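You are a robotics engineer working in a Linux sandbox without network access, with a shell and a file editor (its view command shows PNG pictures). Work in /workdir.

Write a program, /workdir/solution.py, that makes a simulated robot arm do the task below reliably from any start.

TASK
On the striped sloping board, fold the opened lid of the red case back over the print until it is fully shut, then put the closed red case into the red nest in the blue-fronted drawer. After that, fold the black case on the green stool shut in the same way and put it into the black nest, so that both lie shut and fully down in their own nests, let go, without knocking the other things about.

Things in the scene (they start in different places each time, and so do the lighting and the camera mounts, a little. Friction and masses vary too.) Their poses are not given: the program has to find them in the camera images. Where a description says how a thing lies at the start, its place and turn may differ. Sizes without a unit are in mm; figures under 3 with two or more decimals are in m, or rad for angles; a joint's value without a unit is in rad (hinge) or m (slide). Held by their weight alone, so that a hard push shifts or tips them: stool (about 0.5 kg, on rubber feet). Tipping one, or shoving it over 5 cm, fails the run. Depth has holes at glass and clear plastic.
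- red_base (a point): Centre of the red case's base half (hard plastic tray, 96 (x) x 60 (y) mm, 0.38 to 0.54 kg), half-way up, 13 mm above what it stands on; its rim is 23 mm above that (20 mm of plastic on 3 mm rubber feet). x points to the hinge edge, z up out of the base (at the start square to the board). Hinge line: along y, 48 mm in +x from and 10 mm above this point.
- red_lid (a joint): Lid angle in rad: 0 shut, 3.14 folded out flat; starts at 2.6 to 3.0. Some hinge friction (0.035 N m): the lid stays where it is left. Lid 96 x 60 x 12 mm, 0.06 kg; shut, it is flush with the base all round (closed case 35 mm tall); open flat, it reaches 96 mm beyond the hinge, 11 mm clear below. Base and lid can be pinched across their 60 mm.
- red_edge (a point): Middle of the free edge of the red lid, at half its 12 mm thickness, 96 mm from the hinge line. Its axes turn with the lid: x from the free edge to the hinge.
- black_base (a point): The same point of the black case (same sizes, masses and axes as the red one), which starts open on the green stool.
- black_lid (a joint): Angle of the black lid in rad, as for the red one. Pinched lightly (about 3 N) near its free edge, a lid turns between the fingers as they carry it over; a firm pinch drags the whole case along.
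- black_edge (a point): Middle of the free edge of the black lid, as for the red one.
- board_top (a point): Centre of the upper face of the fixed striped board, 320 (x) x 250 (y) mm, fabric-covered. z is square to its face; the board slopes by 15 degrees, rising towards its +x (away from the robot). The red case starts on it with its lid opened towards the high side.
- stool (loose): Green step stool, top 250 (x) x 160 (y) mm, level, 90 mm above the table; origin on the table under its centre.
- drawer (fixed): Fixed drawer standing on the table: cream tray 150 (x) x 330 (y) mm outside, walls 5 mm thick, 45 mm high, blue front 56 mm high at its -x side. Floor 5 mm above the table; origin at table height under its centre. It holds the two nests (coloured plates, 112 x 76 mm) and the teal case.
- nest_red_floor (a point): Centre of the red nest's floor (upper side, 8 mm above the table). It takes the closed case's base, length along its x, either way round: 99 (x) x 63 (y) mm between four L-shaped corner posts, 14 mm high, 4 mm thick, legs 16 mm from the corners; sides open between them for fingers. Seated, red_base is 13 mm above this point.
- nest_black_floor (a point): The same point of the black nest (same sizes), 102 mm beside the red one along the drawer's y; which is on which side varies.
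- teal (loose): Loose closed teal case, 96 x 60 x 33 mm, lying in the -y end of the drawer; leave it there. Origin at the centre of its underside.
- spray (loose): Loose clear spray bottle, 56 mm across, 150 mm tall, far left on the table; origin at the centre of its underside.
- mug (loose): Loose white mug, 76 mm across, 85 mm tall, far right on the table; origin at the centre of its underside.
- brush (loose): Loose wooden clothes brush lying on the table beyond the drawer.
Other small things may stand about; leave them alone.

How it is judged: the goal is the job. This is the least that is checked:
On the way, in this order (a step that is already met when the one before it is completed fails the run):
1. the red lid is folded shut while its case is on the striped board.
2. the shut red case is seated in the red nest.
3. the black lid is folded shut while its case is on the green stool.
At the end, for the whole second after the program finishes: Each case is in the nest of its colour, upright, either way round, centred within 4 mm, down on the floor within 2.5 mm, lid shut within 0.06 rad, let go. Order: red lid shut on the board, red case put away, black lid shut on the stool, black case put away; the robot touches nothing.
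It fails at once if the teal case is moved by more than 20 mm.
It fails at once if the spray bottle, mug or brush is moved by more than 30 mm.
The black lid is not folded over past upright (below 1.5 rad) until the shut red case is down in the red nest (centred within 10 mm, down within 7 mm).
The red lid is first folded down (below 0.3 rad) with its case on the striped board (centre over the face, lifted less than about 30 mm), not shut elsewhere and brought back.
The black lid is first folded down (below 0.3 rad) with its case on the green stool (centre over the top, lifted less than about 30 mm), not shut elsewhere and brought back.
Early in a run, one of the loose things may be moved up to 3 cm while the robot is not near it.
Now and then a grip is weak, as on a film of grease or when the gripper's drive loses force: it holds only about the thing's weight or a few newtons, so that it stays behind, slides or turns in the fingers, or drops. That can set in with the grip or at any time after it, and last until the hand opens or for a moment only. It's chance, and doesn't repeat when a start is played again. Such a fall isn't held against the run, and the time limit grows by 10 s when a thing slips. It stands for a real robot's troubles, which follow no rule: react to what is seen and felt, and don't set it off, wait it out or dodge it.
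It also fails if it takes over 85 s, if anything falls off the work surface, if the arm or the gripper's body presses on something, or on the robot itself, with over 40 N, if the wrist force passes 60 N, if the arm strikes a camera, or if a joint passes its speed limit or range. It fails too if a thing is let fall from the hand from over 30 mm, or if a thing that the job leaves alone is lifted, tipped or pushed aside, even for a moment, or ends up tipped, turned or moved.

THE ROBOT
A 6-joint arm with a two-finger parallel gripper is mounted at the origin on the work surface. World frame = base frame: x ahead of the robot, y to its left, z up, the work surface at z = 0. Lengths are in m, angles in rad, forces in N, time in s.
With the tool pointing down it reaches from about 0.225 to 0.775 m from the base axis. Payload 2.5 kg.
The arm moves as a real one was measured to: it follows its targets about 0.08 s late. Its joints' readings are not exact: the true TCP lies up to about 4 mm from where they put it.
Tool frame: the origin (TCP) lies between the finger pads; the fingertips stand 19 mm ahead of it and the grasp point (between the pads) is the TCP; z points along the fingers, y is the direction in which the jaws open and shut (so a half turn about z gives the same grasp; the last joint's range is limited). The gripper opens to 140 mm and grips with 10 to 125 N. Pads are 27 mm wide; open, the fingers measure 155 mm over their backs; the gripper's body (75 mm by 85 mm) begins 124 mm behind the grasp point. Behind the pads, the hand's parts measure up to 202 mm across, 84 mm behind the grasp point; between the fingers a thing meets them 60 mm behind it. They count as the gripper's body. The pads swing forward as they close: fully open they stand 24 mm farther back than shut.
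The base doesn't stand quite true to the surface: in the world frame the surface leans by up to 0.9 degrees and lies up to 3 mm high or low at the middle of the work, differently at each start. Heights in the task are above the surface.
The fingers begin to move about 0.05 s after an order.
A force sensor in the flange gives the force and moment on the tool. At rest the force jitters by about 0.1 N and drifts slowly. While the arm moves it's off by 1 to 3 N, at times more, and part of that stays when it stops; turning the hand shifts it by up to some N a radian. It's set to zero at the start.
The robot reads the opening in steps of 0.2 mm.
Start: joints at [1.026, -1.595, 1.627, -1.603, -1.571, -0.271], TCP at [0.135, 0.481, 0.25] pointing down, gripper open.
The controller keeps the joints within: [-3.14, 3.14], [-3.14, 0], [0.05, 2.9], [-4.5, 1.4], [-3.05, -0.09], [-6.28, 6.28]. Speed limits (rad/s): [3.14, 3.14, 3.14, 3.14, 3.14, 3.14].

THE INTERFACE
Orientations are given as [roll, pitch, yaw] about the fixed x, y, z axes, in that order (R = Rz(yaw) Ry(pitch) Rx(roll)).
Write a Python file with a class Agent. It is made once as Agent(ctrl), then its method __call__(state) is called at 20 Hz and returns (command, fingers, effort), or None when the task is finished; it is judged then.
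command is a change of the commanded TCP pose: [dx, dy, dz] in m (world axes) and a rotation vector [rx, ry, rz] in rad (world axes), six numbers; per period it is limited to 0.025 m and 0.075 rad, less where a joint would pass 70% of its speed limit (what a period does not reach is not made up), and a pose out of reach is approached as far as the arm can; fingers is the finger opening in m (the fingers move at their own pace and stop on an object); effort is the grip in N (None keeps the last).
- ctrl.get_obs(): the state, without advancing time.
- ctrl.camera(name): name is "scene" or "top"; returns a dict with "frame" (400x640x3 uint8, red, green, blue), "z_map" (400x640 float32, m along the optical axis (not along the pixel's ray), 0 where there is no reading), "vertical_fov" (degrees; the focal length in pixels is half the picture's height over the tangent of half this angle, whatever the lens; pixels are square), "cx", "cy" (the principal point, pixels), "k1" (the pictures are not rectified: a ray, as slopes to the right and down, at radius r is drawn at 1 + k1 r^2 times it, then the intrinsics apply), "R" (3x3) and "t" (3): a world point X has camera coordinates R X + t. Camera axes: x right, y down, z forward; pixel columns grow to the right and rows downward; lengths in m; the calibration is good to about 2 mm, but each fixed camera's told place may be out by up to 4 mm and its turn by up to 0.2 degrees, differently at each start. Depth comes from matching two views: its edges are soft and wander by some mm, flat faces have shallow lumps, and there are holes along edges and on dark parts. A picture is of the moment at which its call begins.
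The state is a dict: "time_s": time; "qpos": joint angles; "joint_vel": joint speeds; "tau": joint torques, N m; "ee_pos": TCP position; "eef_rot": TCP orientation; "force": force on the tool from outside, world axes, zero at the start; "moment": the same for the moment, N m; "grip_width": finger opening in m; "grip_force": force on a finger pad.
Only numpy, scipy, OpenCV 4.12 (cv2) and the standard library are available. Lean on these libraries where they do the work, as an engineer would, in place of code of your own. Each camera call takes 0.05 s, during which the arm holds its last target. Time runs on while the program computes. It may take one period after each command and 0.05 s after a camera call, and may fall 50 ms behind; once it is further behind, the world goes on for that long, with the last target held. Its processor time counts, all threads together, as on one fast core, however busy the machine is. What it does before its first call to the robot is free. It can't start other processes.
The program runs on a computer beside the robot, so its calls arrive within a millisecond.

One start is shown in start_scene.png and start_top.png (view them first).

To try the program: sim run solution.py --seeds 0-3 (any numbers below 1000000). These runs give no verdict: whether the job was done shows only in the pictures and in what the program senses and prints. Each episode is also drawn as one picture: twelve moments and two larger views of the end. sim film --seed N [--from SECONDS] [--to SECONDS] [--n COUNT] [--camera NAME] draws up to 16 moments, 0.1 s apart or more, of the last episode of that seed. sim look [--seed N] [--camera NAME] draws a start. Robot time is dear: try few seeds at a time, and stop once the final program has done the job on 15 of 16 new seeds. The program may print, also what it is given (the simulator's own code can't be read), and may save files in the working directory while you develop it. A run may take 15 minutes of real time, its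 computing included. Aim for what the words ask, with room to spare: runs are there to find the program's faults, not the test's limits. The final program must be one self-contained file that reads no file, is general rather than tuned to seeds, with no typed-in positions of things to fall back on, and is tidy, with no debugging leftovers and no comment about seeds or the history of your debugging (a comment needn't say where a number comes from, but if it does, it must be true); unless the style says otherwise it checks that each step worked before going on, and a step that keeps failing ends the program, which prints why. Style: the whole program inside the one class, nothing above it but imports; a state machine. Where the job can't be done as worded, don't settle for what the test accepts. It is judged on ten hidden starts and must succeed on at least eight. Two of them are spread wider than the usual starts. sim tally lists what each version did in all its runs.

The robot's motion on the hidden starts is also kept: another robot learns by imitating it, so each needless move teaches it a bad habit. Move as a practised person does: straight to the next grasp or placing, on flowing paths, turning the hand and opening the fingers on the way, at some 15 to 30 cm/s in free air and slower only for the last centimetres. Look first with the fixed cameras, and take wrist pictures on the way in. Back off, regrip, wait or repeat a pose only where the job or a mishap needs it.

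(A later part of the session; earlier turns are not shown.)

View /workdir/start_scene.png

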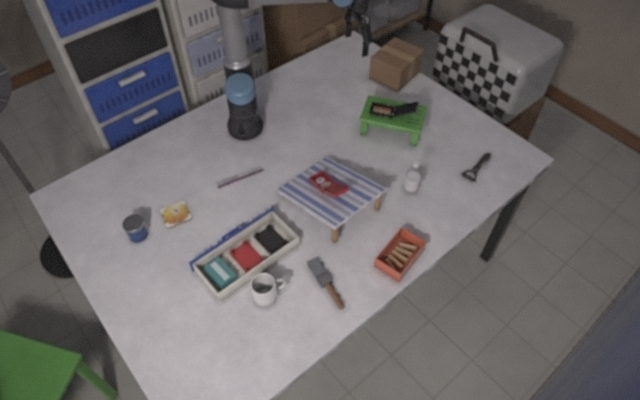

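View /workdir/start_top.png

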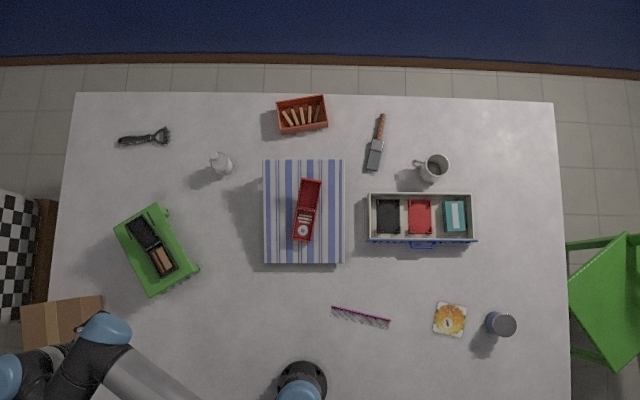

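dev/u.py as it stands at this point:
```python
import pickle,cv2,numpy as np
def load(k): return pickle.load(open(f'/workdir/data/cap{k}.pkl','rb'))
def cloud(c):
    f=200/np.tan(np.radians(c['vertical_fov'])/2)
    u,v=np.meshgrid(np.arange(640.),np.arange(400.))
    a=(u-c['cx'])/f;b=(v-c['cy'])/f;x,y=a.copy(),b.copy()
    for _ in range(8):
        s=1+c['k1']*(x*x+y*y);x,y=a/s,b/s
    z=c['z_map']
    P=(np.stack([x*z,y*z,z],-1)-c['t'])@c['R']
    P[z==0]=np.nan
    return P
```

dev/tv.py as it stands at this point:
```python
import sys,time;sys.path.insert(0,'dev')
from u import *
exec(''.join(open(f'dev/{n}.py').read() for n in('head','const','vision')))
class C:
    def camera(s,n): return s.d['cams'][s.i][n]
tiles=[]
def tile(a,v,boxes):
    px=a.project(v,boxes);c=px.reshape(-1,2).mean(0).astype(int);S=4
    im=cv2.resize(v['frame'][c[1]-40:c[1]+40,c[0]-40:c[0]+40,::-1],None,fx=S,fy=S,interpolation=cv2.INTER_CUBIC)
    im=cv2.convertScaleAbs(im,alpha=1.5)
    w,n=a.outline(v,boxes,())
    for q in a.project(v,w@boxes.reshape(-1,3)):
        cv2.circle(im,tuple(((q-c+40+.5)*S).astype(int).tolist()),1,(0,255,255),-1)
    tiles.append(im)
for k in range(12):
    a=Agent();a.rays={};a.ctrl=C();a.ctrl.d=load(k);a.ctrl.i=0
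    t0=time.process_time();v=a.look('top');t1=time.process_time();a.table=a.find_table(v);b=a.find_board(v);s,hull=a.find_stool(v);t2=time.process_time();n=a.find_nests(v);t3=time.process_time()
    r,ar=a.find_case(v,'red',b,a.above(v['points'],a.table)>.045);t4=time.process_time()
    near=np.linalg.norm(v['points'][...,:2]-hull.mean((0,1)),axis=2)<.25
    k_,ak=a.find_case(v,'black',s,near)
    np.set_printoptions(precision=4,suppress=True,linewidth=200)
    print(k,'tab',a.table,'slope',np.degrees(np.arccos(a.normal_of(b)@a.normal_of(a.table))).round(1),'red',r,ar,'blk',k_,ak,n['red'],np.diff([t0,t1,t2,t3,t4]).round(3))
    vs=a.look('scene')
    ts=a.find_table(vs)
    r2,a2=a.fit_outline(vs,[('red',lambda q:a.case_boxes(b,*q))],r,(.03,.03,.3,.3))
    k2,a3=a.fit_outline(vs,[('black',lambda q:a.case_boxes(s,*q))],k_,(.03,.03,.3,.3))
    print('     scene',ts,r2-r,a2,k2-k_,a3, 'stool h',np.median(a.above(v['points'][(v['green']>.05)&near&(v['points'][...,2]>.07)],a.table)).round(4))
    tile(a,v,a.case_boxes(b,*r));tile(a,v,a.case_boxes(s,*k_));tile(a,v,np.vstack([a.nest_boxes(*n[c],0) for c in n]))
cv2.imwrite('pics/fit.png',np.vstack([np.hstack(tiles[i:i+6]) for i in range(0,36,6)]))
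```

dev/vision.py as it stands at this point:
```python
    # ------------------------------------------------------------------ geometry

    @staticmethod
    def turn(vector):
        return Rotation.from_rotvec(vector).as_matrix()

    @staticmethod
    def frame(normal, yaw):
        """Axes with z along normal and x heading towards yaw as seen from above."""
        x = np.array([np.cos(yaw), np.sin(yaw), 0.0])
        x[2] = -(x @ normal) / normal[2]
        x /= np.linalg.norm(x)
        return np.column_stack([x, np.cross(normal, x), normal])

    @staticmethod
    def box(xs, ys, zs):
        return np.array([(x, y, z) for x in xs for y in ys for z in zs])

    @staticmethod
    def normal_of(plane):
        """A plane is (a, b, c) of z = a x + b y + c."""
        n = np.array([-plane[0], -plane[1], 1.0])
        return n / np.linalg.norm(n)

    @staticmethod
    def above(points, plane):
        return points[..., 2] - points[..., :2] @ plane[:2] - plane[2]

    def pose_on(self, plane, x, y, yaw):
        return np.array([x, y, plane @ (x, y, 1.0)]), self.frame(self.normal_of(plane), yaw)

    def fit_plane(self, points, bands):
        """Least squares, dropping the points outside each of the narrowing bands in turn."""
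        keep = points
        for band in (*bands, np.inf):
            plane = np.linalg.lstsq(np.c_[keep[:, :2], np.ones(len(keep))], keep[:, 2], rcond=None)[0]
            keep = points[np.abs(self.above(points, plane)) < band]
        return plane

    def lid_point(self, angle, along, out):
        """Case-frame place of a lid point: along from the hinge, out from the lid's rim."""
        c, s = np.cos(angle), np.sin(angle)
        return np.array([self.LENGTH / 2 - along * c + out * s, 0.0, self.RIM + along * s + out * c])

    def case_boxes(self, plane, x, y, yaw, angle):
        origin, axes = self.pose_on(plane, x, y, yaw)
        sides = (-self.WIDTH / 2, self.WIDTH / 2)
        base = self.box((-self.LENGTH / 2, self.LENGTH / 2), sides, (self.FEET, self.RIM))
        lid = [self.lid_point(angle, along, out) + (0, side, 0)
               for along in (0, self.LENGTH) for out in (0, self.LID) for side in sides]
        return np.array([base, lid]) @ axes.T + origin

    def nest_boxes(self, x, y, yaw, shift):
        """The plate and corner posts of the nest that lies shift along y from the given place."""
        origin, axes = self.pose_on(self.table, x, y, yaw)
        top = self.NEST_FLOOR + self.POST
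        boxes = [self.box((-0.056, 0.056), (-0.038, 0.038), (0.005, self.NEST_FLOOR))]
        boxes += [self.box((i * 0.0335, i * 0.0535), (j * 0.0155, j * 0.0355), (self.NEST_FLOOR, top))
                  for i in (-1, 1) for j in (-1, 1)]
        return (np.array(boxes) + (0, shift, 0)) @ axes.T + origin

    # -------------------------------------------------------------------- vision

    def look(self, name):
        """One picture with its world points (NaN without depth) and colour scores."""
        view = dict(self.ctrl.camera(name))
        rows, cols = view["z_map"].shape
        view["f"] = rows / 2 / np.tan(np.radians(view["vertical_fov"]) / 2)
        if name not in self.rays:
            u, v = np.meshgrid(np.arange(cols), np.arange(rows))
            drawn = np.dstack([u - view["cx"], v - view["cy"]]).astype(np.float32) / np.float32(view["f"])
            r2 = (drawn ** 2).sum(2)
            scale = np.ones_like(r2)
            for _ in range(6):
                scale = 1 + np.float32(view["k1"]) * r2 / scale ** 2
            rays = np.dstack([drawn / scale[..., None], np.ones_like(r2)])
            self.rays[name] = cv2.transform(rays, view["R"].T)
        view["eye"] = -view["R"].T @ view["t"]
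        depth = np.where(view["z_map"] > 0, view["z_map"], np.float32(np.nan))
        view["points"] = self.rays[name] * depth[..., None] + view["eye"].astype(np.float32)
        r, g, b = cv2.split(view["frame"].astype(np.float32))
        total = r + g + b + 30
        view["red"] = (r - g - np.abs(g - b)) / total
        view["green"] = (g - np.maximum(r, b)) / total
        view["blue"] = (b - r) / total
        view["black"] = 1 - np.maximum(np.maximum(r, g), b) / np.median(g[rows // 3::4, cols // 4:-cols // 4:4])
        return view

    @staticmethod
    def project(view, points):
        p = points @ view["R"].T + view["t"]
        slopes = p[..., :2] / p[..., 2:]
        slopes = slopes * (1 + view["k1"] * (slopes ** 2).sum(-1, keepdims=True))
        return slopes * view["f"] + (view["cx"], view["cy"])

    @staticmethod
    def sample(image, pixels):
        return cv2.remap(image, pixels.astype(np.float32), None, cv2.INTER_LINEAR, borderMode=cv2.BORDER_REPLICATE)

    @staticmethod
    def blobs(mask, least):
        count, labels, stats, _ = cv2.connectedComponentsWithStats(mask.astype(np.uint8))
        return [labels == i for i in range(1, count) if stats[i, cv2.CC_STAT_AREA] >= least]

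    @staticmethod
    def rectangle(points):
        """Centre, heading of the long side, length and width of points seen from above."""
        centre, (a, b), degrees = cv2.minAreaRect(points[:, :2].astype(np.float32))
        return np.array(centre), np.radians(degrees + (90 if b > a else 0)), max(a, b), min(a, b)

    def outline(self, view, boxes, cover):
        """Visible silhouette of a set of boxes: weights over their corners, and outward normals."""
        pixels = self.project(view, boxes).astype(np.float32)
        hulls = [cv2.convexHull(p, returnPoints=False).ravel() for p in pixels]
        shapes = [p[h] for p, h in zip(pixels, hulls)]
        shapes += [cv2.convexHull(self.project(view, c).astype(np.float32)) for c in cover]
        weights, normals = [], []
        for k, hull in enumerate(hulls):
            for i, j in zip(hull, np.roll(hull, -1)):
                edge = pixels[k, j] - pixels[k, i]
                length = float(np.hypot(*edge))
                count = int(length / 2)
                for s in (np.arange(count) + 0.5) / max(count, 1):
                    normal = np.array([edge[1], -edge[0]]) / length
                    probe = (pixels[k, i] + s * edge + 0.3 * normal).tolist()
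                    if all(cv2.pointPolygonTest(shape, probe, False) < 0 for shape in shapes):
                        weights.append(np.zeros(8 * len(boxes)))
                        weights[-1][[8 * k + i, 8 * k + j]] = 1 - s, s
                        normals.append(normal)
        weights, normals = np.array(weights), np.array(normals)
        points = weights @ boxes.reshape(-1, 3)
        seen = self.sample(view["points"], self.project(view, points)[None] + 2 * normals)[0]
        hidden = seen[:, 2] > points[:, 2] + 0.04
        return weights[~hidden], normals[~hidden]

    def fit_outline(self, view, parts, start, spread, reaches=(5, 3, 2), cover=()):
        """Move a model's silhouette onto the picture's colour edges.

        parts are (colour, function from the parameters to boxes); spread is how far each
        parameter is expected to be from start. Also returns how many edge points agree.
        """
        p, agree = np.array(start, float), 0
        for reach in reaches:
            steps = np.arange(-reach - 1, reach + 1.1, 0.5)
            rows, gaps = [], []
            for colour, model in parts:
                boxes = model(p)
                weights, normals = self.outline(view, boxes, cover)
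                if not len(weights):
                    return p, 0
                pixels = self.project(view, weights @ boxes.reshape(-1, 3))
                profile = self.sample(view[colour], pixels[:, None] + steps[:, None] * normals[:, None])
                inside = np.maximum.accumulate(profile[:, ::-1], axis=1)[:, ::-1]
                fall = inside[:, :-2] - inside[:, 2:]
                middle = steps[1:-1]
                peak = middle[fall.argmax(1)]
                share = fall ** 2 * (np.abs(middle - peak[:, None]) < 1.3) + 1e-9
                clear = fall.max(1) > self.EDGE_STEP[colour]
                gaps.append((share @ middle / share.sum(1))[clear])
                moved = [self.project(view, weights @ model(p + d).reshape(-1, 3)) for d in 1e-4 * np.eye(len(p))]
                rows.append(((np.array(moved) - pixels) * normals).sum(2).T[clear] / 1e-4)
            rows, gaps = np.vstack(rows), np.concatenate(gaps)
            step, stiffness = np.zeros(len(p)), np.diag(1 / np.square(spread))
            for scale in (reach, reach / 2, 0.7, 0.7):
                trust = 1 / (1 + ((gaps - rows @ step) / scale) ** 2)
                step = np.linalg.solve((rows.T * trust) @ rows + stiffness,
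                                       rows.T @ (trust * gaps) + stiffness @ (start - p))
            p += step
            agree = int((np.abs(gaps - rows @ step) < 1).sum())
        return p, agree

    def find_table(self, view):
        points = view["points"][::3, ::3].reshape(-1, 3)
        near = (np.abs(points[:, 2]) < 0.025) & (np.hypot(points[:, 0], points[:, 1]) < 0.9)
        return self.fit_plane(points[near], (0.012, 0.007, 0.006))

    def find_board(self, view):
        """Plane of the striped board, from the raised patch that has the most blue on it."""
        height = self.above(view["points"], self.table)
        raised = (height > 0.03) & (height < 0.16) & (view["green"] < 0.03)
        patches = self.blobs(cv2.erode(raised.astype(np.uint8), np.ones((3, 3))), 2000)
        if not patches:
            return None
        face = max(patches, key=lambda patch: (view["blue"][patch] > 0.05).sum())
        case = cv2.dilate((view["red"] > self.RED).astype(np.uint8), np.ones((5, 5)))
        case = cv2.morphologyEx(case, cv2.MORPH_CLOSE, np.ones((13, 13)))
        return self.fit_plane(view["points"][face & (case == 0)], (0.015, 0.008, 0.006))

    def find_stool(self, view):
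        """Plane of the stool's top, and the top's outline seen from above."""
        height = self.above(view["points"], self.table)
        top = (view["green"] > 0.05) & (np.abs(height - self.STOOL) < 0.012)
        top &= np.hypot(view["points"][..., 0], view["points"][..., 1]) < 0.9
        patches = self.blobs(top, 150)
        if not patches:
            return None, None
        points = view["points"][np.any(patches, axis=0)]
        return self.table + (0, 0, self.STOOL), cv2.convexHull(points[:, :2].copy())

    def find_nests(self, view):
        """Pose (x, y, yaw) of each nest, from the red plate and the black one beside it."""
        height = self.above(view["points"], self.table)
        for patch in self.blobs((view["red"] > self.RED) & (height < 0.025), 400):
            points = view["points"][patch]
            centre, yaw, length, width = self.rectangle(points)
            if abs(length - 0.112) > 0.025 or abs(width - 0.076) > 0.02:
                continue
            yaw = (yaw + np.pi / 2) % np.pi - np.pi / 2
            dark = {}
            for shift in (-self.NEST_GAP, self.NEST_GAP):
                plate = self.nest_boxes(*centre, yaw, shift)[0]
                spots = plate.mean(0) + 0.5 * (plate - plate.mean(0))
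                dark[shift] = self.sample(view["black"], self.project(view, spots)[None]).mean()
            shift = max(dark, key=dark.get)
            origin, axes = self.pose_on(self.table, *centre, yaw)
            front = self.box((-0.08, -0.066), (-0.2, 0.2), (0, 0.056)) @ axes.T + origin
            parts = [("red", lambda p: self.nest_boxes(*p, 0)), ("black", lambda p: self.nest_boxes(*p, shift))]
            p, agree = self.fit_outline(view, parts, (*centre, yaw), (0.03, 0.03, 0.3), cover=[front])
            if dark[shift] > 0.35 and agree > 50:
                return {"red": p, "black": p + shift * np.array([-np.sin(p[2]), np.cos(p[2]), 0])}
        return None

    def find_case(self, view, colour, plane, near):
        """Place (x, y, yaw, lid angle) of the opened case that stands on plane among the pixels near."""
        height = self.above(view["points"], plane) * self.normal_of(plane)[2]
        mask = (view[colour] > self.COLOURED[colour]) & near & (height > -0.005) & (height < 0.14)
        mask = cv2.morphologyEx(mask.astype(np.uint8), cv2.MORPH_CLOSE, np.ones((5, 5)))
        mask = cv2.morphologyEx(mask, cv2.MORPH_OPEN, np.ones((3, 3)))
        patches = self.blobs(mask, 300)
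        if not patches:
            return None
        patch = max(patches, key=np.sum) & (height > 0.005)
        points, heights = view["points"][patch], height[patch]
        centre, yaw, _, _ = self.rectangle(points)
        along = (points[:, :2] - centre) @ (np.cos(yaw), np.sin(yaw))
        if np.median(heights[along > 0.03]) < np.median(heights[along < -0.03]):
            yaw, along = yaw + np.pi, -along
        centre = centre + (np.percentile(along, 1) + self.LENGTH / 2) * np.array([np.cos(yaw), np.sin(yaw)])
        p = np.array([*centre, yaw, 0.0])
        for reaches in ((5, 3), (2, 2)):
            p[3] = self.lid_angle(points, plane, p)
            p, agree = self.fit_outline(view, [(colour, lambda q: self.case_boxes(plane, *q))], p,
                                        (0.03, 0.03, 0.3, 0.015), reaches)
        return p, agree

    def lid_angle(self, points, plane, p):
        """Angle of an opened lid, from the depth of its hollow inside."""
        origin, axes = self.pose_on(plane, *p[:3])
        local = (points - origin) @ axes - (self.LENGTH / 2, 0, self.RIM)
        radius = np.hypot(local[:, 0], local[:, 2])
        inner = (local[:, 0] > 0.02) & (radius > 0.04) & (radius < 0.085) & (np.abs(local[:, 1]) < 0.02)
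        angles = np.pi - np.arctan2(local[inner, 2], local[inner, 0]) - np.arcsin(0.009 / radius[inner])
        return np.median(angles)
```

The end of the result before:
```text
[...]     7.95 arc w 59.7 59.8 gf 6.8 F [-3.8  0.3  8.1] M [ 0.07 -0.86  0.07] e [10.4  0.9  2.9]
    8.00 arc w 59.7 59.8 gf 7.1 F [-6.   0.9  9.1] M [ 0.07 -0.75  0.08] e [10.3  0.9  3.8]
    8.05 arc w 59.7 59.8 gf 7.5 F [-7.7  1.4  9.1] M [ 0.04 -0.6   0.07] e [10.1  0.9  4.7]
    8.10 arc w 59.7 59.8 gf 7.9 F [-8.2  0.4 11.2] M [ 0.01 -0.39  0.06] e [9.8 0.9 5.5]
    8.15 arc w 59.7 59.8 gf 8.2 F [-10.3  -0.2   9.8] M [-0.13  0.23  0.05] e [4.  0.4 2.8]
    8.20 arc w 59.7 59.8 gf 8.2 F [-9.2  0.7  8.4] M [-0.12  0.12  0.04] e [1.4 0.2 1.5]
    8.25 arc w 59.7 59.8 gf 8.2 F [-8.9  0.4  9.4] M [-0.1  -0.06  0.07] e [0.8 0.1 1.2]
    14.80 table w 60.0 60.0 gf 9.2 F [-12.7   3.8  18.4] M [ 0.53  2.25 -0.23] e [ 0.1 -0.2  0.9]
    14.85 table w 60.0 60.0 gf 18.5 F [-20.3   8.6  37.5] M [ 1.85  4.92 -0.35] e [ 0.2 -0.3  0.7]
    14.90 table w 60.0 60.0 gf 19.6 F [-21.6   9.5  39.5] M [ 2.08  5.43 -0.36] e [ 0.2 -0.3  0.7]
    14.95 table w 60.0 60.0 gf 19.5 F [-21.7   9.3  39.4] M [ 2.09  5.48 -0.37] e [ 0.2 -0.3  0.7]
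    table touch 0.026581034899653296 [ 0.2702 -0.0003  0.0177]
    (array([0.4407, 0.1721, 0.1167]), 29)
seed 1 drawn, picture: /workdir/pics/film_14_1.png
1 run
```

```bash
cd /workdir; cat > dev/v3.py <<'E'
import sys;sys.path.insert(0,'dev')
from u import *
exec(''.join(open(f'dev/{n}.py').read() for n in('head','const','vision')))
shots,r,b,off=pickle.load(open('data/e2_442.pkl','rb'))
class C:
    def camera(s,n): return s.v
a=Agent();a.ctrl=C();a.rays={};rows=[[],[]]
for st,t,s in shots[1:]:
  R=Rotation.from_euler('xyz',st['eef_rot']).as_matrix();p=st['ee_pos'];w=st['grip_width']
  for j,(n,c) in enumerate((('top',t),('scene',s))):
    a.ctrl.v=c;v=a.look(n)
    pts=np.array([p-R[:,2]*d for d in(0,.1,.2,.3,.4)]+[p+R@(x,y*w/2,.015) for x in(-.0135,.0135) for y in(-1,1)])
    px=a.project(v,pts);c0=px[2].astype(int);S=3
    im=cv2.copyMakeBorder(v['frame'][:,:,::-1],200,200,200,200,0)[c0[1]+200-80:c0[1]+200+80,c0[0]+200-64:c0[0]+200+64]
    im=cv2.convertScaleAbs(cv2.resize(im,None,fx=S,fy=S,interpolation=cv2.INTER_CUBIC),alpha=1.5)
    for q in px: cv2.circle(im,tuple(((q-c0+(64,80)+.5)*S).astype(int).tolist()),2,(0,255,255),-1)
    rows[j].append(im)
cv2.imwrite('pics/hand.png',np.vstack([np.hstack(r) for r in rows]))
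E
python3 dev/v3.py
```

View /workdir/pics/hand.png

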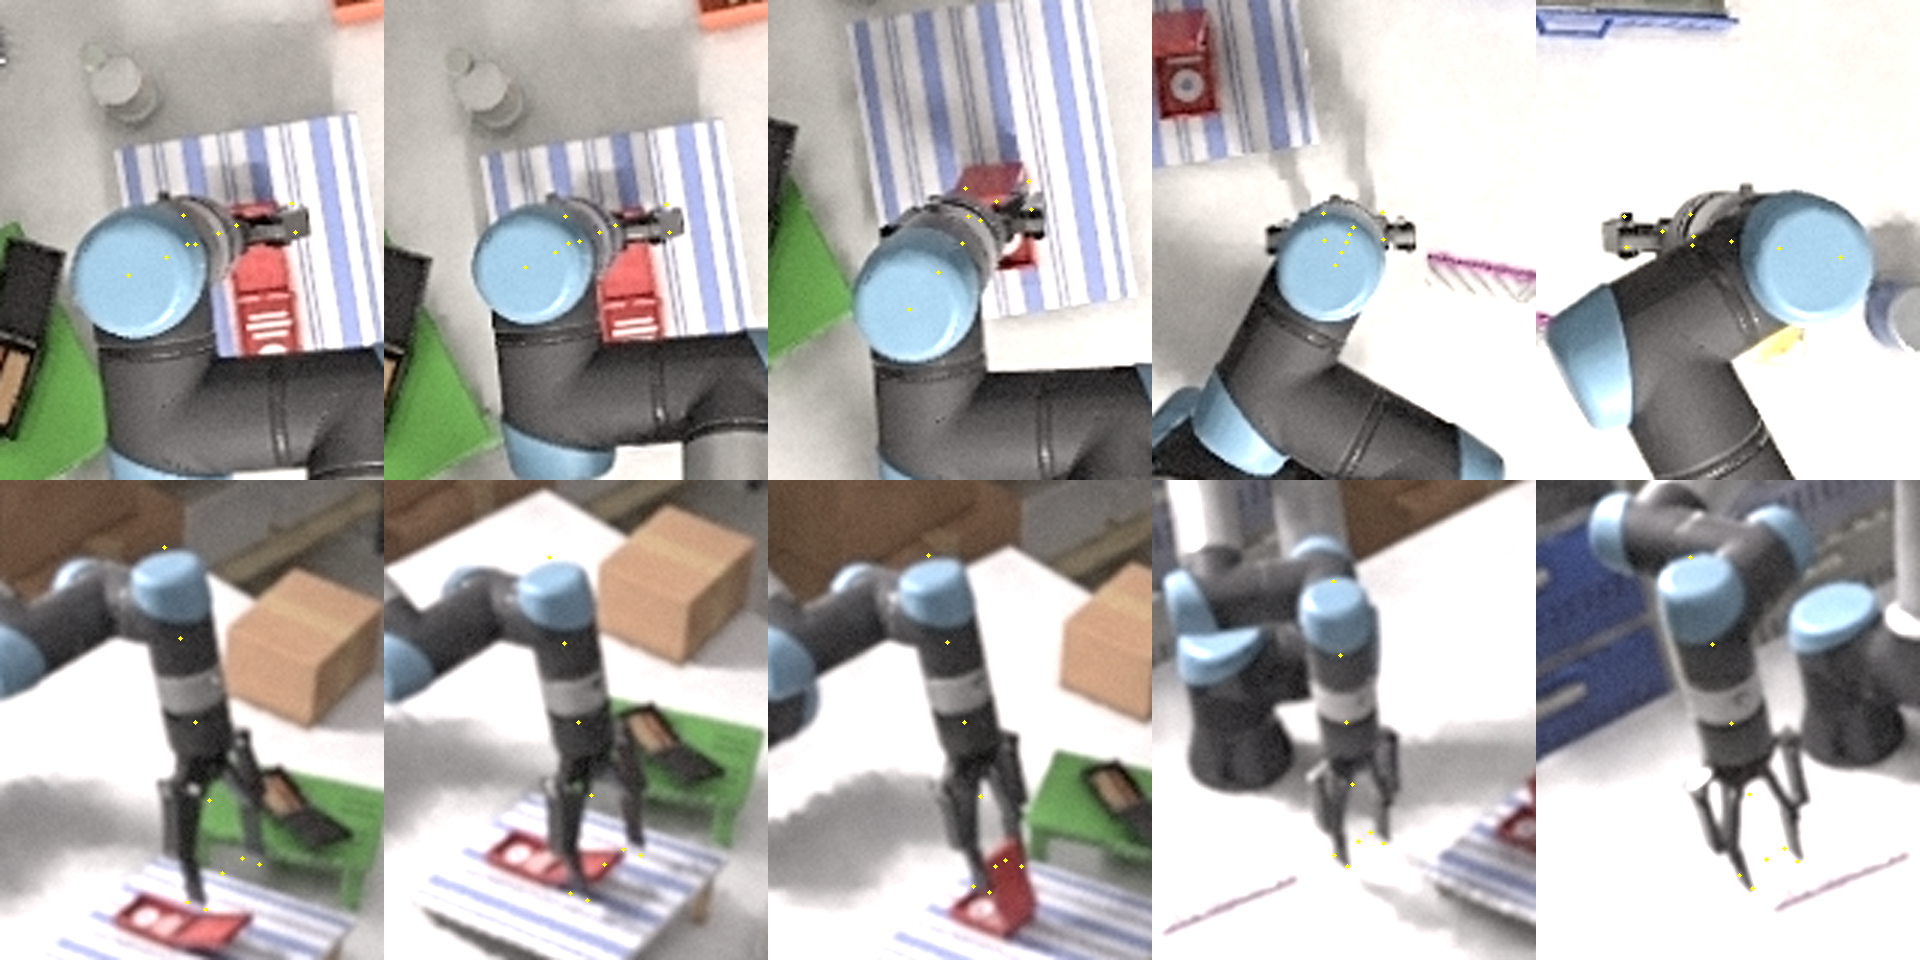

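```bash
cd /workdir; cat > dev/capfit.py <<'E'
import sys,glob;sys.path.insert(0,'dev')
from u import *
from scipy.optimize import least_squares
exec(''.join(open(f'dev/{n}.py').read() for n in('head','const','vision')))
np.set_printoptions(precision=2,suppress=True,linewidth=200)
shots,r,b,off=pickle.load(open('data/e2_442.pkl','rb'))
class C:
    def camera(s,n): return s.v
a=Agent();a.ctrl=C();a.rays={};obs=[]
for st,t,s in shots[1:]:
  R=Rotation.from_euler('xyz',st['eef_rot']).as_matrix();p=st['ee_pos']
  R=R@a.turn((0,0,-st['qpos'][5]));print(R[:,0],R[:,1])
  for j,(n,c) in enumerate((('top',t),('scene',s))):
    a.ctrl.v=c;v=a.look(n)
    f=c['frame'].astype('f4');bl=f[...,2]-f[...,0]
    px=a.project(v,p-R[:,2]*.35).astype(int)
    th=np.median(bl[px[1]-3:px[1]+4,px[0]-3:px[0]+4])*.4
    big=cv2.resize(bl,None,fx=4,fy=4,interpolation=cv2.INTER_LINEAR)
    _,lab=cv2.connectedComponents((big>th).astype('u1'));m=lab==lab[px[1]*4,px[0]*4]
    cn=max(cv2.findContours(m.astype('u1'),0,1)[0],key=len)[::3,0]
    obs.append((j,v,p,R,(cn+.5)/4-.5))
    if j==0:
        L=(v['points'][m[::4,::4]]-p)@R; k=np.hypot(L[:,0],L[:,1])<.02; print('th',th,'top d',np.nanmedian(L[k,2])*1e3)
th=np.linspace(0,2*np.pi,48,endpoint=False);c,s=np.cos(th),np.sin(th)
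def model(m): return np.vstack([np.c_[m[0]*c,m[0]*s,-m[1]+m[2]*s],np.c_[m[3]*c,m[3]*s,-m[4]+m[5]*s]])*1e-3
def res(x):
    out=[]
    for j,v,p,R,cn in obs:
        h=cv2.convexHull(a.project(v,model(x)@R.T+p+x[6+3*j:9+3*j]*1e-3).astype('f4'))
        out+=[cv2.pointPolygonTest(h,q,True) for q in cn.tolist()]
    return np.r_[out,x[6:]/3]
x=least_squares(res,[39,335,0,33,362,0,1,1,1,1,1,1],diff_step=None,jac=lambda x:np.array([(res(x+d)-res(x-d))/.2 for d in .1*np.eye(12)]).T,loss='soft_l1',f_scale=.3)
print(x.x,np.std(x.fun))
E
python3 dev/capfit.py
```

```text
[0.97 0.06 0.24] [ 0.06 -1.   -0.03]
th 17.2 top d -375.3795901819709
[0.97 0.06 0.24] [ 0.07 -1.   -0.02]
th 17.2 top d -375.00970983211954
[0.97 0.02 0.25] [ 0.03 -1.   -0.03]
th 17.6 top d -375.8329971455583
[ 0.87 -0.5  -0.  ] [-0.5  -0.87 -0.  ]
th 16.800001 top d -374.97018401312977
[ 0.45 -0.89 -0.  ] [-0.89 -0.45  0.  ]
th 17.6 top d -375.03062595864884
[ 33.13 317.55  -4.91  38.24 365.54   0.36  -3.88   3.13   3.34  -9.77   3.64   6.79] 3.3687455165088487
```

```bash
cd /workdir; sed -i 's/m\[2\]\*s/m[2]*c/; s/m\[5\]\*s/m[5]*c/' dev/capfit.py; cat >> dev/capfit.py <<'E'
T=[]
for j,v,p,R,cn in obs:
    px=a.project(v,model(x.x)@R.T+p+x.x[6+3*j:9+3*j]*1e-3);c0=px.mean(0).astype(int);S=6
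    im=cv2.resize(cv2.copyMakeBorder(v['frame'][:,:,::-1],50,50,50,50,0)[c0[1]+20:c0[1]+80,c0[0]+20:c0[0]+80],None,fx=S,fy=S,interpolation=cv2.INTER_CUBIC)
    for q in px: cv2.circle(im,tuple(((q-c0+30.5)*S).astype(int).tolist()),1,(0,255,255),-1)
    for q in cn: cv2.circle(im,tuple(((q-c0+30.5)*S).astype(int).tolist()),1,(0,0,255),-1)
    T.append(im)
cv2.imwrite('pics/cap.png',np.vstack([np.hstack(T[::2]),np.hstack(T[1::2])]))
E
python3 dev/capfit.py | tail -1
```

View /workdir/pics/cap.png

```text
[ 38.47 346.07  14.75  32.94 380.25   2.49  -4.38   4.37   3.65  -9.07   5.48  -6.73] 3.2638384624413694
```

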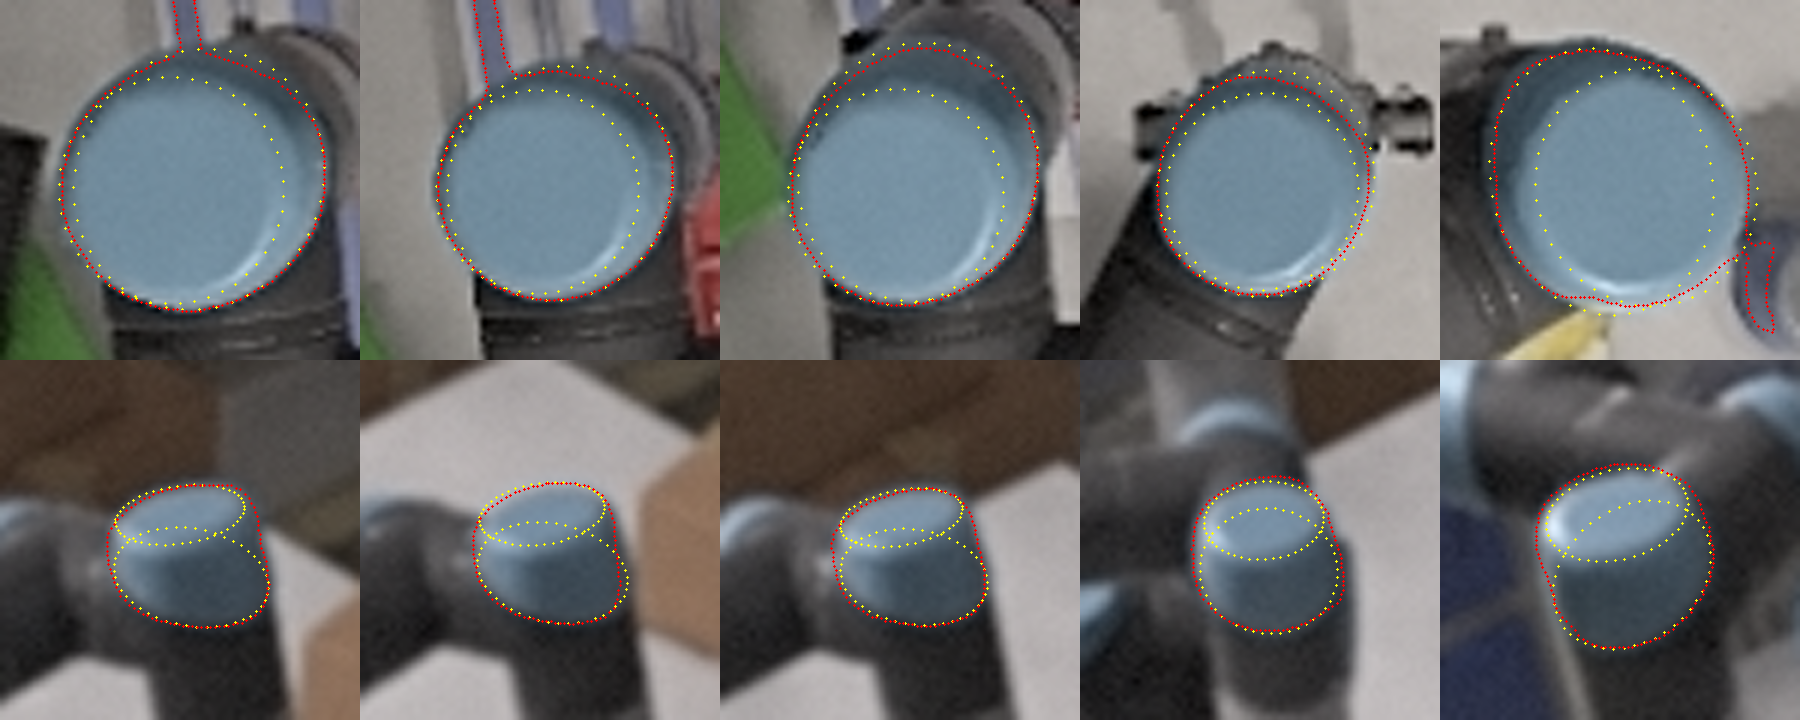

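```bash
cd /workdir; python3 - <<'E'
s=open('dev/vision.py').read()
s=s.replace('''        total = r + g + b + 30
        view["red"] = (r - g - np.abs(g - b)) / total
        view["green"] = (g - np.maximum(r, b)) / total
        view["blue"] = (b - r) / total
        view["black"] = 1 - np.maximum(np.maximum(r, g), b) / np.median(g[rows // 3::4, cols // 4:-cols // 4:4])
''','''        light = np.median(g[rows // 3::4, cols // 4:-cols // 4:4])
        view["red"] = (r - g - np.abs(g - b)) / light
        view["green"] = (g - np.maximum(r, b)) / light
        view["blue"] = (b - r) / light
        view["cyan"] = (np.minimum(g, b) - r) / light
        view["black"] = 1 - np.maximum(np.maximum(r, g), b) / light
''')
s=s.replace("np.zeros(8 * len(boxes))","np.zeros(pixels.shape[:2])").replace("weights[-1][[8 * k + i, 8 * k + j]]","weights[-1][k, [i, j]]")
s=s.replace("weights, normals = np.array(weights), np.array(normals)","weights, normals = np.reshape(weights, (-1, boxes.size // 3)), np.array(normals)")
s=s.replace('view["green"] < 0.03','view["green"] < 0.06').replace('view["green"] > 0.05','view["green"] > 0.08').replace('view["blue"][patch] > 0.05','view["blue"][patch] > 0.1')
s=s.replace('self.RED','self.COLOURED["red"]')
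s+='''
    def cap_shape(self, state):
        """Outline points of the wrist's blue cap: a cone on the tool axis, its base cut aslant."""
        axes = self.axes_of(state) @ self.turn((0, 0, -state["qpos"][5]))
        around = np.linspace(0, 2 * np.pi, 20, endpoint=False)
        c, s = np.cos(around), np.sin(around)
        rings = [np.c_[radius * c, radius * s, slant * c - back] for radius, back, slant in self.CAP]
        return np.vstack(rings)[None] @ axes.T + state["ee_pos"]

    def sight_hand(self):
        """Top picture; where it shows the wrist cap tells how the camera and the arm disagree."""
        cap = self.cap_shape(self.ctrl.get_obs())
        view = self.look("top")
        gap, agree = self.fit_outline(view, [("cyan", lambda p: cap + (*p, 0))], self.seen_gap, (0.01, 0.01))
        if agree >= 20:
            self.seen_gap = gap
        return view

    def in_arm_terms(self, point):
        """Where the arm's readings put a point that the top camera sees."""
        return point - np.append(1.15 * self.seen_gap, 0)
'''
open('dev/vision.py','w').write(s)
E
cat > dev/const.py <<'E'
    LENGTH, WIDTH, RIM, LID, FEET = 0.096, 0.060, 0.023, 0.012, 0.003
    NEST_FLOOR, POST, NEST_GAP, STOOL, PLAY = 0.008, 0.014, 0.102, 0.090, 0.0015
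    COLOURED = {"red": 0.15, "black": 0.5}
    EDGE_STEP = {"red": 0.03, "black": 0.06, "cyan": 0.015}
    CAP = ((0.0385, 0.346, 0.0147), (0.033, 0.380, 0.0025))
    DT = 0.05
    PINCH_RADIUS, PINCH_FORCE, HOLD_HEIGHT = 0.080, 2.0, 0.026

    def __init__(self, ctrl):
        cv2.setNumThreads(1)
        self.ctrl = ctrl
        self.rays = {}
        self.seen_gap = np.zeros(2)
        self.fingers, self.effort = 0.14, 10.0
        self.colour = "red"
        self.pos = self.rot = None
        self.phase = self.survey()

    def __call__(self, state):
        self.state = state
        if self.pos is None:
            self.pos, self.rot = np.array(state["ee_pos"]), self.axes_of(state)
        pos, rot = self.pos, self.rot
        while True:
            try:
                next(self.phase)
                break
            except StopIteration as end:
                if end.value is None:
                    return None
                self.phase = end.value()
        return np.r_[self.pos - pos, self.turn_between(rot, self.rot)], self.fingers, self.effort

    @staticmethod
    def axes_of(state):
        return Rotation.from_euler("xyz", state["eef_rot"]).as_matrix()

    @staticmethod
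    def turn_between(a, b):
        return Rotation.from_matrix(b @ a.T).as_rotvec()

E
cat > dev/motion.py <<'E'

    # -------------------------------------------------------------------- motion

    def wait(self, seconds):
        for _ in range(round(seconds / self.DT)):
            yield

    def hand_for(self, axes):
        """Hand pointing down on axes with its jaws across them, whichever way is the smaller turn."""
        return max((axes * (1, -1, -1), axes * (-1, 1, -1)), key=lambda r: r[:, 0] @ self.rot[:, 0])

    @staticmethod
    def rounded(points, radius):
        """Dense path through points, its corners rounded off."""
        path, t = [points[:1]], np.linspace(0, 1, 15)[:, None]
        for a, b, c in zip(points, points[1:], points[2:]):
            share_in, share_out = (0.9 if a is points[0] else 0.5), (0.6 if c is points[-1] else 0.5)
            a = b + (a - b) * min(share_in, radius / (np.linalg.norm(a - b) + 1e-9))
            c = b + (c - b) * min(share_out, radius / (np.linalg.norm(c - b) + 1e-9))
            path.append((1 - t) ** 2 * a + 2 * t * (1 - t) * b + t ** 2 * c)
        return np.vstack(path + [points[-1:]])

    def timed(self, path, speed, last=0.0, turn=0.0, span=(0.0, 0.0)):
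        """Points of a path, one per period, with the distance left and the share of a turn made.

        The turn starts span[0] after the path's start and is over span[1] before its end.
        """
        arc = np.r_[0, np.cumsum(np.linalg.norm(np.diff(path, axis=0), axis=1) + 1e-9)]
        s = np.linspace(0, arc[-1], 200)
        ds = s[1]
        points = np.column_stack([np.interp(s, arc, axis) for axis in path.T])
        first, end = min(span[0], 0.25 * s[-1]), max(s[-1] - span[1], 0.6 * s[-1])
        share = np.clip((s - first) / (end - first), 0, 1)
        share = share ** 2 * (3 - 2 * share)
        limit = np.minimum(speed, 1.2 * ds / (turn * np.gradient(share) + 1e-9))
        slowing = np.sqrt(last ** 2 + 2 * 0.35 * (s[-1] - s))
        limit = np.minimum(np.minimum(limit, slowing), np.sqrt(2 * 0.6 * s))
        times = np.r_[0, np.cumsum(2 * ds / (limit[1:] + limit[:-1]))]
        for t in np.linspace(0, times[-1], int(np.ceil(times[-1] / self.DT)) + 1)[1:]:
            at = np.interp(t, times, s)
            yield np.array([np.interp(at, s, axis) for axis in points.T]), s[-1] - at, np.interp(at, s, share)

    def travel(self, vias, aim, speed=0.27, last=0.0, span=(0.0, 0.0), radius=0.07):
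        """Move by way of vias to the pose aim(), which may change on the way. Yields the distance left."""
        start = self.rot
        goal, hand = aim()
        turn = self.turn_between(start, hand)
        shift, twist = np.zeros(3), np.zeros(3)
        path = self.rounded([self.pos, *vias, goal], radius)
        for point, left, share in self.timed(path, speed, last, np.linalg.norm(turn), span):
            now, now_hand = aim()
            shift += 0.3 * (now - goal - shift)
            twist += 0.3 * (self.turn_between(hand, now_hand) - twist)
            self.pos, self.rot = point + shift, self.turn(twist) @ self.turn(share * turn) @ start
            yield left

    def touch(self, direction, reach, speed, back):
        """Creep along direction until something is felt, then ease off. Returns where, or None."""
        start, forces = self.pos, [self.state["force"] @ direction]
        while (self.pos - start) @ direction < reach:
            self.pos = self.pos + direction * speed * self.DT
            yield
            forces.append(self.state["force"] @ direction)
            if np.median(forces[-8:-1]) - forces[-1] > 2.5:
                self.pos = self.pos + direction * ((self.state["ee_pos"] - self.pos) @ direction - back)
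                felt = self.pos + direction * back
                yield from self.wait(0.15)
                return felt
        return None

    def clear_height(self, a, b, skip=None):
        """Height of the tallest thing near the straight way from a to b."""
        way = (b - a)[:2]
        spots = self.things[:, :2] - a[:2]
        along = np.clip(spots @ way / (way @ way + 1e-9), 0, 1)
        near = np.linalg.norm(spots - along[:, None] * way, axis=1) < 0.08
        if skip is not None:
            near &= np.linalg.norm(self.things[:, :2] - skip[:2], axis=1) > 0.0
        return np.sort(np.r_[np.zeros(4), self.things[near, 2]])[-4]
E
cat > dev/states.py <<'E'

    # -------------------------------------------------------------------- states

    def give_up(self, reason):
        print(f"Stopped with the {self.colour} case: {reason}.")

    def level(self, view):
        table = self.find_table(view)
        self.raw_table = table.copy()
        self.depth_scale = view["eye"][2] / (view["eye"][2] - table @ (0.5, 0, 1))
        view["points"] = view["eye"].astype("f4") + (view["points"] - view["eye"].astype("f4")) * np.float32(self.depth_scale)
        self.table = self.find_table(view)

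    def rescale(self, view):
        view["points"] = view["eye"].astype("f4") + (view["points"] - view["eye"].astype("f4")) * np.float32(self.depth_scale)

    def note_things(self, view, skip):
        points = view["points"][::2, ::2].reshape(-1, 3)
        points = points[(points[:, 2] > 0.02) & (points[:, 2] < 0.2)]
        for place in skip:
            origin, axes = self.pose_on(*place)
            local = (points - origin) @ axes
            points = points[(np.abs(local[:, 0] - 0.048) > 0.11) | (np.abs(local[:, 1]) > 0.045)]
        self.things = points

    def survey(self):
        view = self.first = self.look("top")
        self.level(view)
        self.board = self.find_board(view)
        self.stool, hull = self.find_stool(view)
        self.nests = self.find_nests(view)
        self.near_stool = np.linalg.norm(view["points"][..., :2] - hull.mean((0, 1)), axis=2) < 0.25
        self.plane = self.board
        self.case, _ = self.find_case(view, "red", self.board, self.above(view["points"], self.table) > 0.045)
        self.black0, _ = self.find_case(view, "black", self.stool, self.near_stool)
        self.note_things(view, [])
        return self.reach_lid
        yield

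    def case_pose(self):
        origin, axes = self.pose_on(self.plane, *self.case[:3])
        return self.in_arm_terms(origin) + self.felt_gap, axes

    def pinch_point(self, angle):
        origin, axes = self.case_pose()
        return origin + axes @ (self.lid_point(angle, self.PINCH_RADIUS, self.LID / 2) + (0, 0, 0.004))

    def reach_lid(self):
        self.felt_gap = np.zeros(3)
        aim = lambda: (self.pinch_point(self.case[3]), self.hand_for(self.case_pose()[1]))
        goal, hand = aim()
        over = goal - 0.07 * hand[:, 2]
        height = max(over[2], self.clear_height(self.pos, over) + 0.05)
        vias = [over + hand[:, 2] * (height - over[2]) / hand[2, 2]]
        if self.pos[2] < height - 0.05:
            vias.insert(0, np.append(self.pos[:2], height))
        looks = [0.05, 0.2]
        for left in self.travel(vias, aim, span=(0.07, 0.06), radius=0.06):
            if looks and left < looks[-1]:
                looks.pop()
                self.sight_hand()
            if left < 0.3:
                self.fingers, self.effort = 0.09 if left > 0.01 else 0.076, 10.0
            yield
        return self.pinch_lid

    def pinch_lid(self):
        yield from self.wait(0.15)
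        across = self.case_pose()[1][:, 1]
        rest = self.state["force"] @ across
        while self.state["grip_force"] < 0.1 and self.fingers > self.WIDTH + 0.0002:
            self.fingers = max(self.fingers - 0.0015, self.WIDTH + 0.0001)
            yield
        yield from self.wait(0.1)
        if self.state["grip_force"] > 0.1:
            side = np.sign(self.state["force"] @ across - rest)
            self.felt_gap = across * side * (self.state["grip_width"] - self.WIDTH) / 2
        self.fingers = self.WIDTH + 0.0001
        self.pos = self.pinch_point(self.case[3])
        yield from self.wait(0.2)
        return self.fold_lid

    def fold_lid(self):
        normal = self.case_pose()[1][:, 2]
        path = np.array([self.pinch_point(a) for a in np.linspace(self.case[3], 0, 60)])
        path = np.vstack([path, path[-1] - 0.007 * normal])
        for self.pos, left, _ in self.timed(path, 0.16):
            wanted = self.PINCH_FORCE if left > 0.03 else 4.0
            self.fingers += np.clip((self.state["grip_force"] - wanted) * 2.5e-5, -1e-4, 1e-4)
            yield
        yield from self.wait(0.1)
        return self.grip_case

    def grip_case(self):
        origin, axes = self.case_pose()
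        self.fingers = self.WIDTH + 0.01
        yield from self.wait(0.15)
        yield from self.travel([], lambda: (origin + self.HOLD_HEIGHT * axes[:, 2], self.rot))
        self.empty = self.state["force"]
        self.fingers, self.effort = 0.045, 60.0
        yield from self.wait(0.35)
        return self.carry

    def nest_pose(self):
        origin, axes = self.pose_on(self.table, *self.nests[self.colour])
        return self.in_arm_terms(origin) + self.NEST_FLOOR * axes[:, 2], axes

    def carry(self):
        axes = self.nest_pose()[1]
        self.pivot = np.array([-self.LENGTH / 2, -self.WIDTH / 2, self.FEET + 0.007 - self.HOLD_HEIGHT])
        self.tilted = axes @ self.turn((0.17, -0.11, 0))
        hand = self.hand_for(self.tilted)

        def aim():
            corner = (-self.LENGTH / 2 + 0.006, -self.WIDTH / 2 + 0.005, self.POST + 0.005)
            return self.nest_pose()[0] + axes @ corner - self.tilted @ self.pivot, hand

        goal = aim()[0]
        self.note_things(self.first, [(self.board, *self.red0[:3]), (self.plane, *self.case[:3])] if self.colour == "black" else [(self.plane, *self.case[:3])])
        if self.colour == "red":
            self.red0 = self.case
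        height = max(self.clear_height(self.pos, goal) + self.HOLD_HEIGHT + 0.03, self.pos[2] + 0.035)
        vias = [self.pos + self.rot[:, 2] * (height - self.pos[2]) / self.rot[2, 2], np.append(goal[:2], height)]
        looked = False
        for left in self.travel(vias, aim, last=0.01, span=(0.04, 0.05), radius=0.05):
            if left < 0.06 and not looked:
                looked = True
                view = self.sight_hand()
                if self.colour == "red":
                    self.rescale(view)
                    self.black, _ = self.find_case(view, "black", self.stool, self.near_stool)
            yield
        return self.seat

    def seat(self):
        axes = self.nest_pose()[1]
        x, y, z = axes.T
        self.felt = []
        for direction, reach, speed, back in ((-z, 0.016, 0.012, 0.0015), (-x, 0.016, 0.015, 0.001), (-y, 0.014, 0.015, 0.001)):
            felt = yield from self.touch(direction, reach, speed, back)
            self.felt.append(None if felt is None else (felt + self.tilted @ self.pivot - self.nest_pose()[0]) @ axes)
            if felt is None:
                return self.give_up("no touch")
        corner = self.pos + self.tilted @ self.pivot
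        hand, turn = self.rot, self.turn_between(self.tilted, axes)
        for share in np.linspace(0, 1, 12)[1:]:
            share = share ** 2 * (3 - 2 * share)
            self.rot = self.turn(share * turn) @ hand
            self.pos = corner + share * 0.0005 * (x + y) - self.turn(share * turn) @ self.tilted @ self.pivot
            yield
        felt = yield from self.touch(-z, 0.012, 0.012, 0.0003)
        self.felt.append(None if felt is None else (felt - self.HOLD_HEIGHT * z - self.nest_pose()[0]) @ axes)
        return self.let_go

    def let_go(self):
        self.fingers = self.WIDTH + 0.014
        yield from self.wait(0.25)
        if self.colour == "red":
            self.colour, self.plane, self.case = "black", self.stool, self.black
            return self.reach_lid
        goal = self.pos + (0, 0, 0.1)
        yield from self.travel([], lambda: (goal, self.rot))
E
cat > dev/wrap.py <<'E'


import pickle, os, time
Base = Agent
class Agent(Base):
    def __init__(s, ctrl):
        class Spy:
            def get_obs(_): return ctrl.get_obs()
            def camera(_, n):
                st=ctrl.get_obs(); c=ctrl.camera(n); s.shots.append((n,s.phase.__name__,st,c)); return c
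        s.shots=[]; s.rows=[]; s.name=None; s.notes=[]
        np.set_printoptions(precision=1,suppress=True,linewidth=200)
        Base.__init__(s, Spy())
    def __call__(s, st):
        try: out=Base.__call__(s, st)
        except Exception:
            import traceback; print(traceback.format_exc()); out=None
        n=s.phase.__name__
        s.rows.append((st,n,s.colour,s.pos.copy(),s.rot.copy(),s.fingers,s.effort))
        if n!=s.name or out is None:
            extra=''
            if s.name in('reach_lid','carry'): extra=f'gap {s.seen_gap*1e3}'
            if s.name=='pinch_lid': extra=f'felt {s.felt_gap*1e3} case {[round(float(v),3) for v in s.case]}'
            if s.name=='seat': extra=str([None if f is None else (f*1e3).round(1).tolist() for f in s.felt])
            if extra or os.path.exists('/workdir/dev/VERBOSE'): print(f"{st['time_s']:.2f} {s.name}->{n} {extra}")
            s.name=n
        if out is None or len(s.rows)%100==0:
            c=s.shots[0][3]; tag='%05d'%(abs(c['t'][0])*1e7%1e5)
            if out is None:
                s.ctrl.camera('top'); s.ctrl.camera('scene'); print('tag',tag)
                pickle.dump((s.rows,s.shots,{k:v for k,v in vars(s).items() if k in('raw_table','table','board','nests','black0','black','red0','depth_scale')}),open(f'/workdir/data/run_{tag}.pkl','wb'))
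        return out
E
cat > dev/mk.sh <<'E'
cd /workdir; cat dev/head.py dev/const.py dev/vision.py dev/motion.py dev/states.py dev/wrap.py > dev/x.py
E
cat > dev/log.py <<'E'
import sys,pickle,numpy as np
np.set_printoptions(precision=1,suppress=True,linewidth=200,sign=' ')
rows,_,_=pickle.load(open(f'/workdir/data/run_{sys.argv[1]}.pkl','rb'))
a,b=map(float,sys.argv[2:4]);k=int(sys.argv[4]) if len(sys.argv)>4 else 1
for st,n,c,p,R,w,e in rows[::k]:
    if a<=st['time_s']<=b: print(f"{st['time_s']:.2f} {n[:6]} w{w*1e3:.2f} {st['grip_width']*1e3:.1f} g{st['grip_force']:.1f} F",st['force'],'M',st['moment']*10,'p',st['ee_pos']*1e3,'e',(st['ee_pos']-p)*1e3)
E
sh dev/mk.sh; touch dev/VERBOSE; sim run dev/x.py --seeds 1
```

```text
seed 1: ran (29.75 s, 0.05 s of it while the program computed)
  peaks (forces smoothed over 0.04 s; joint_speed as a share of its limit): {'wrist_N': 19.52, 'joint_speed': 0.23}
  printed:
    0.00 None->reach_lid 
    2.90 reach_lid->pinch_lid gap [-3.4  5.4]
    3.75 pinch_lid->fold_lid felt [ 0.2 -2.  -0. ] case [0.437, 0.166, 0.091, 2.767]
    5.65 fold_lid->grip_case 
    6.70 grip_case->carry 
    9.20 carry->seat gap [-1.1  6. ]
    12.15 seat->let_go [[-41.9, -25.0, 13.9], [-44.8, -25.0, 15.4], [-43.8, -33.2, 15.4], [4.7, -1.7, 0.6]]
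    12.40 let_go->reach_lid 
    16.00 reach_lid->pinch_lid gap [-1.5  4.9]
    16.80 pinch_lid->fold_lid felt [-0.8 -2.6  0. ] case [0.395, 0.426, 5.981, 2.782]
    18.75 fold_lid->grip_case 
    19.80 grip_case->carry 
    23.50 carry->seat gap [-2.7  5.7]
    27.10 seat->let_go [[-42.0, -25.0, 14.6], [-56.8, -25.0, 16.1], [-55.8, -33.2, 16.1], [-7.3, -1.7, 2.3]]
    28.35 let_go->let_go 
    tag 79034
seed 1 drawn, picture: /workdir/pics/film_15_1.png
1 run
```

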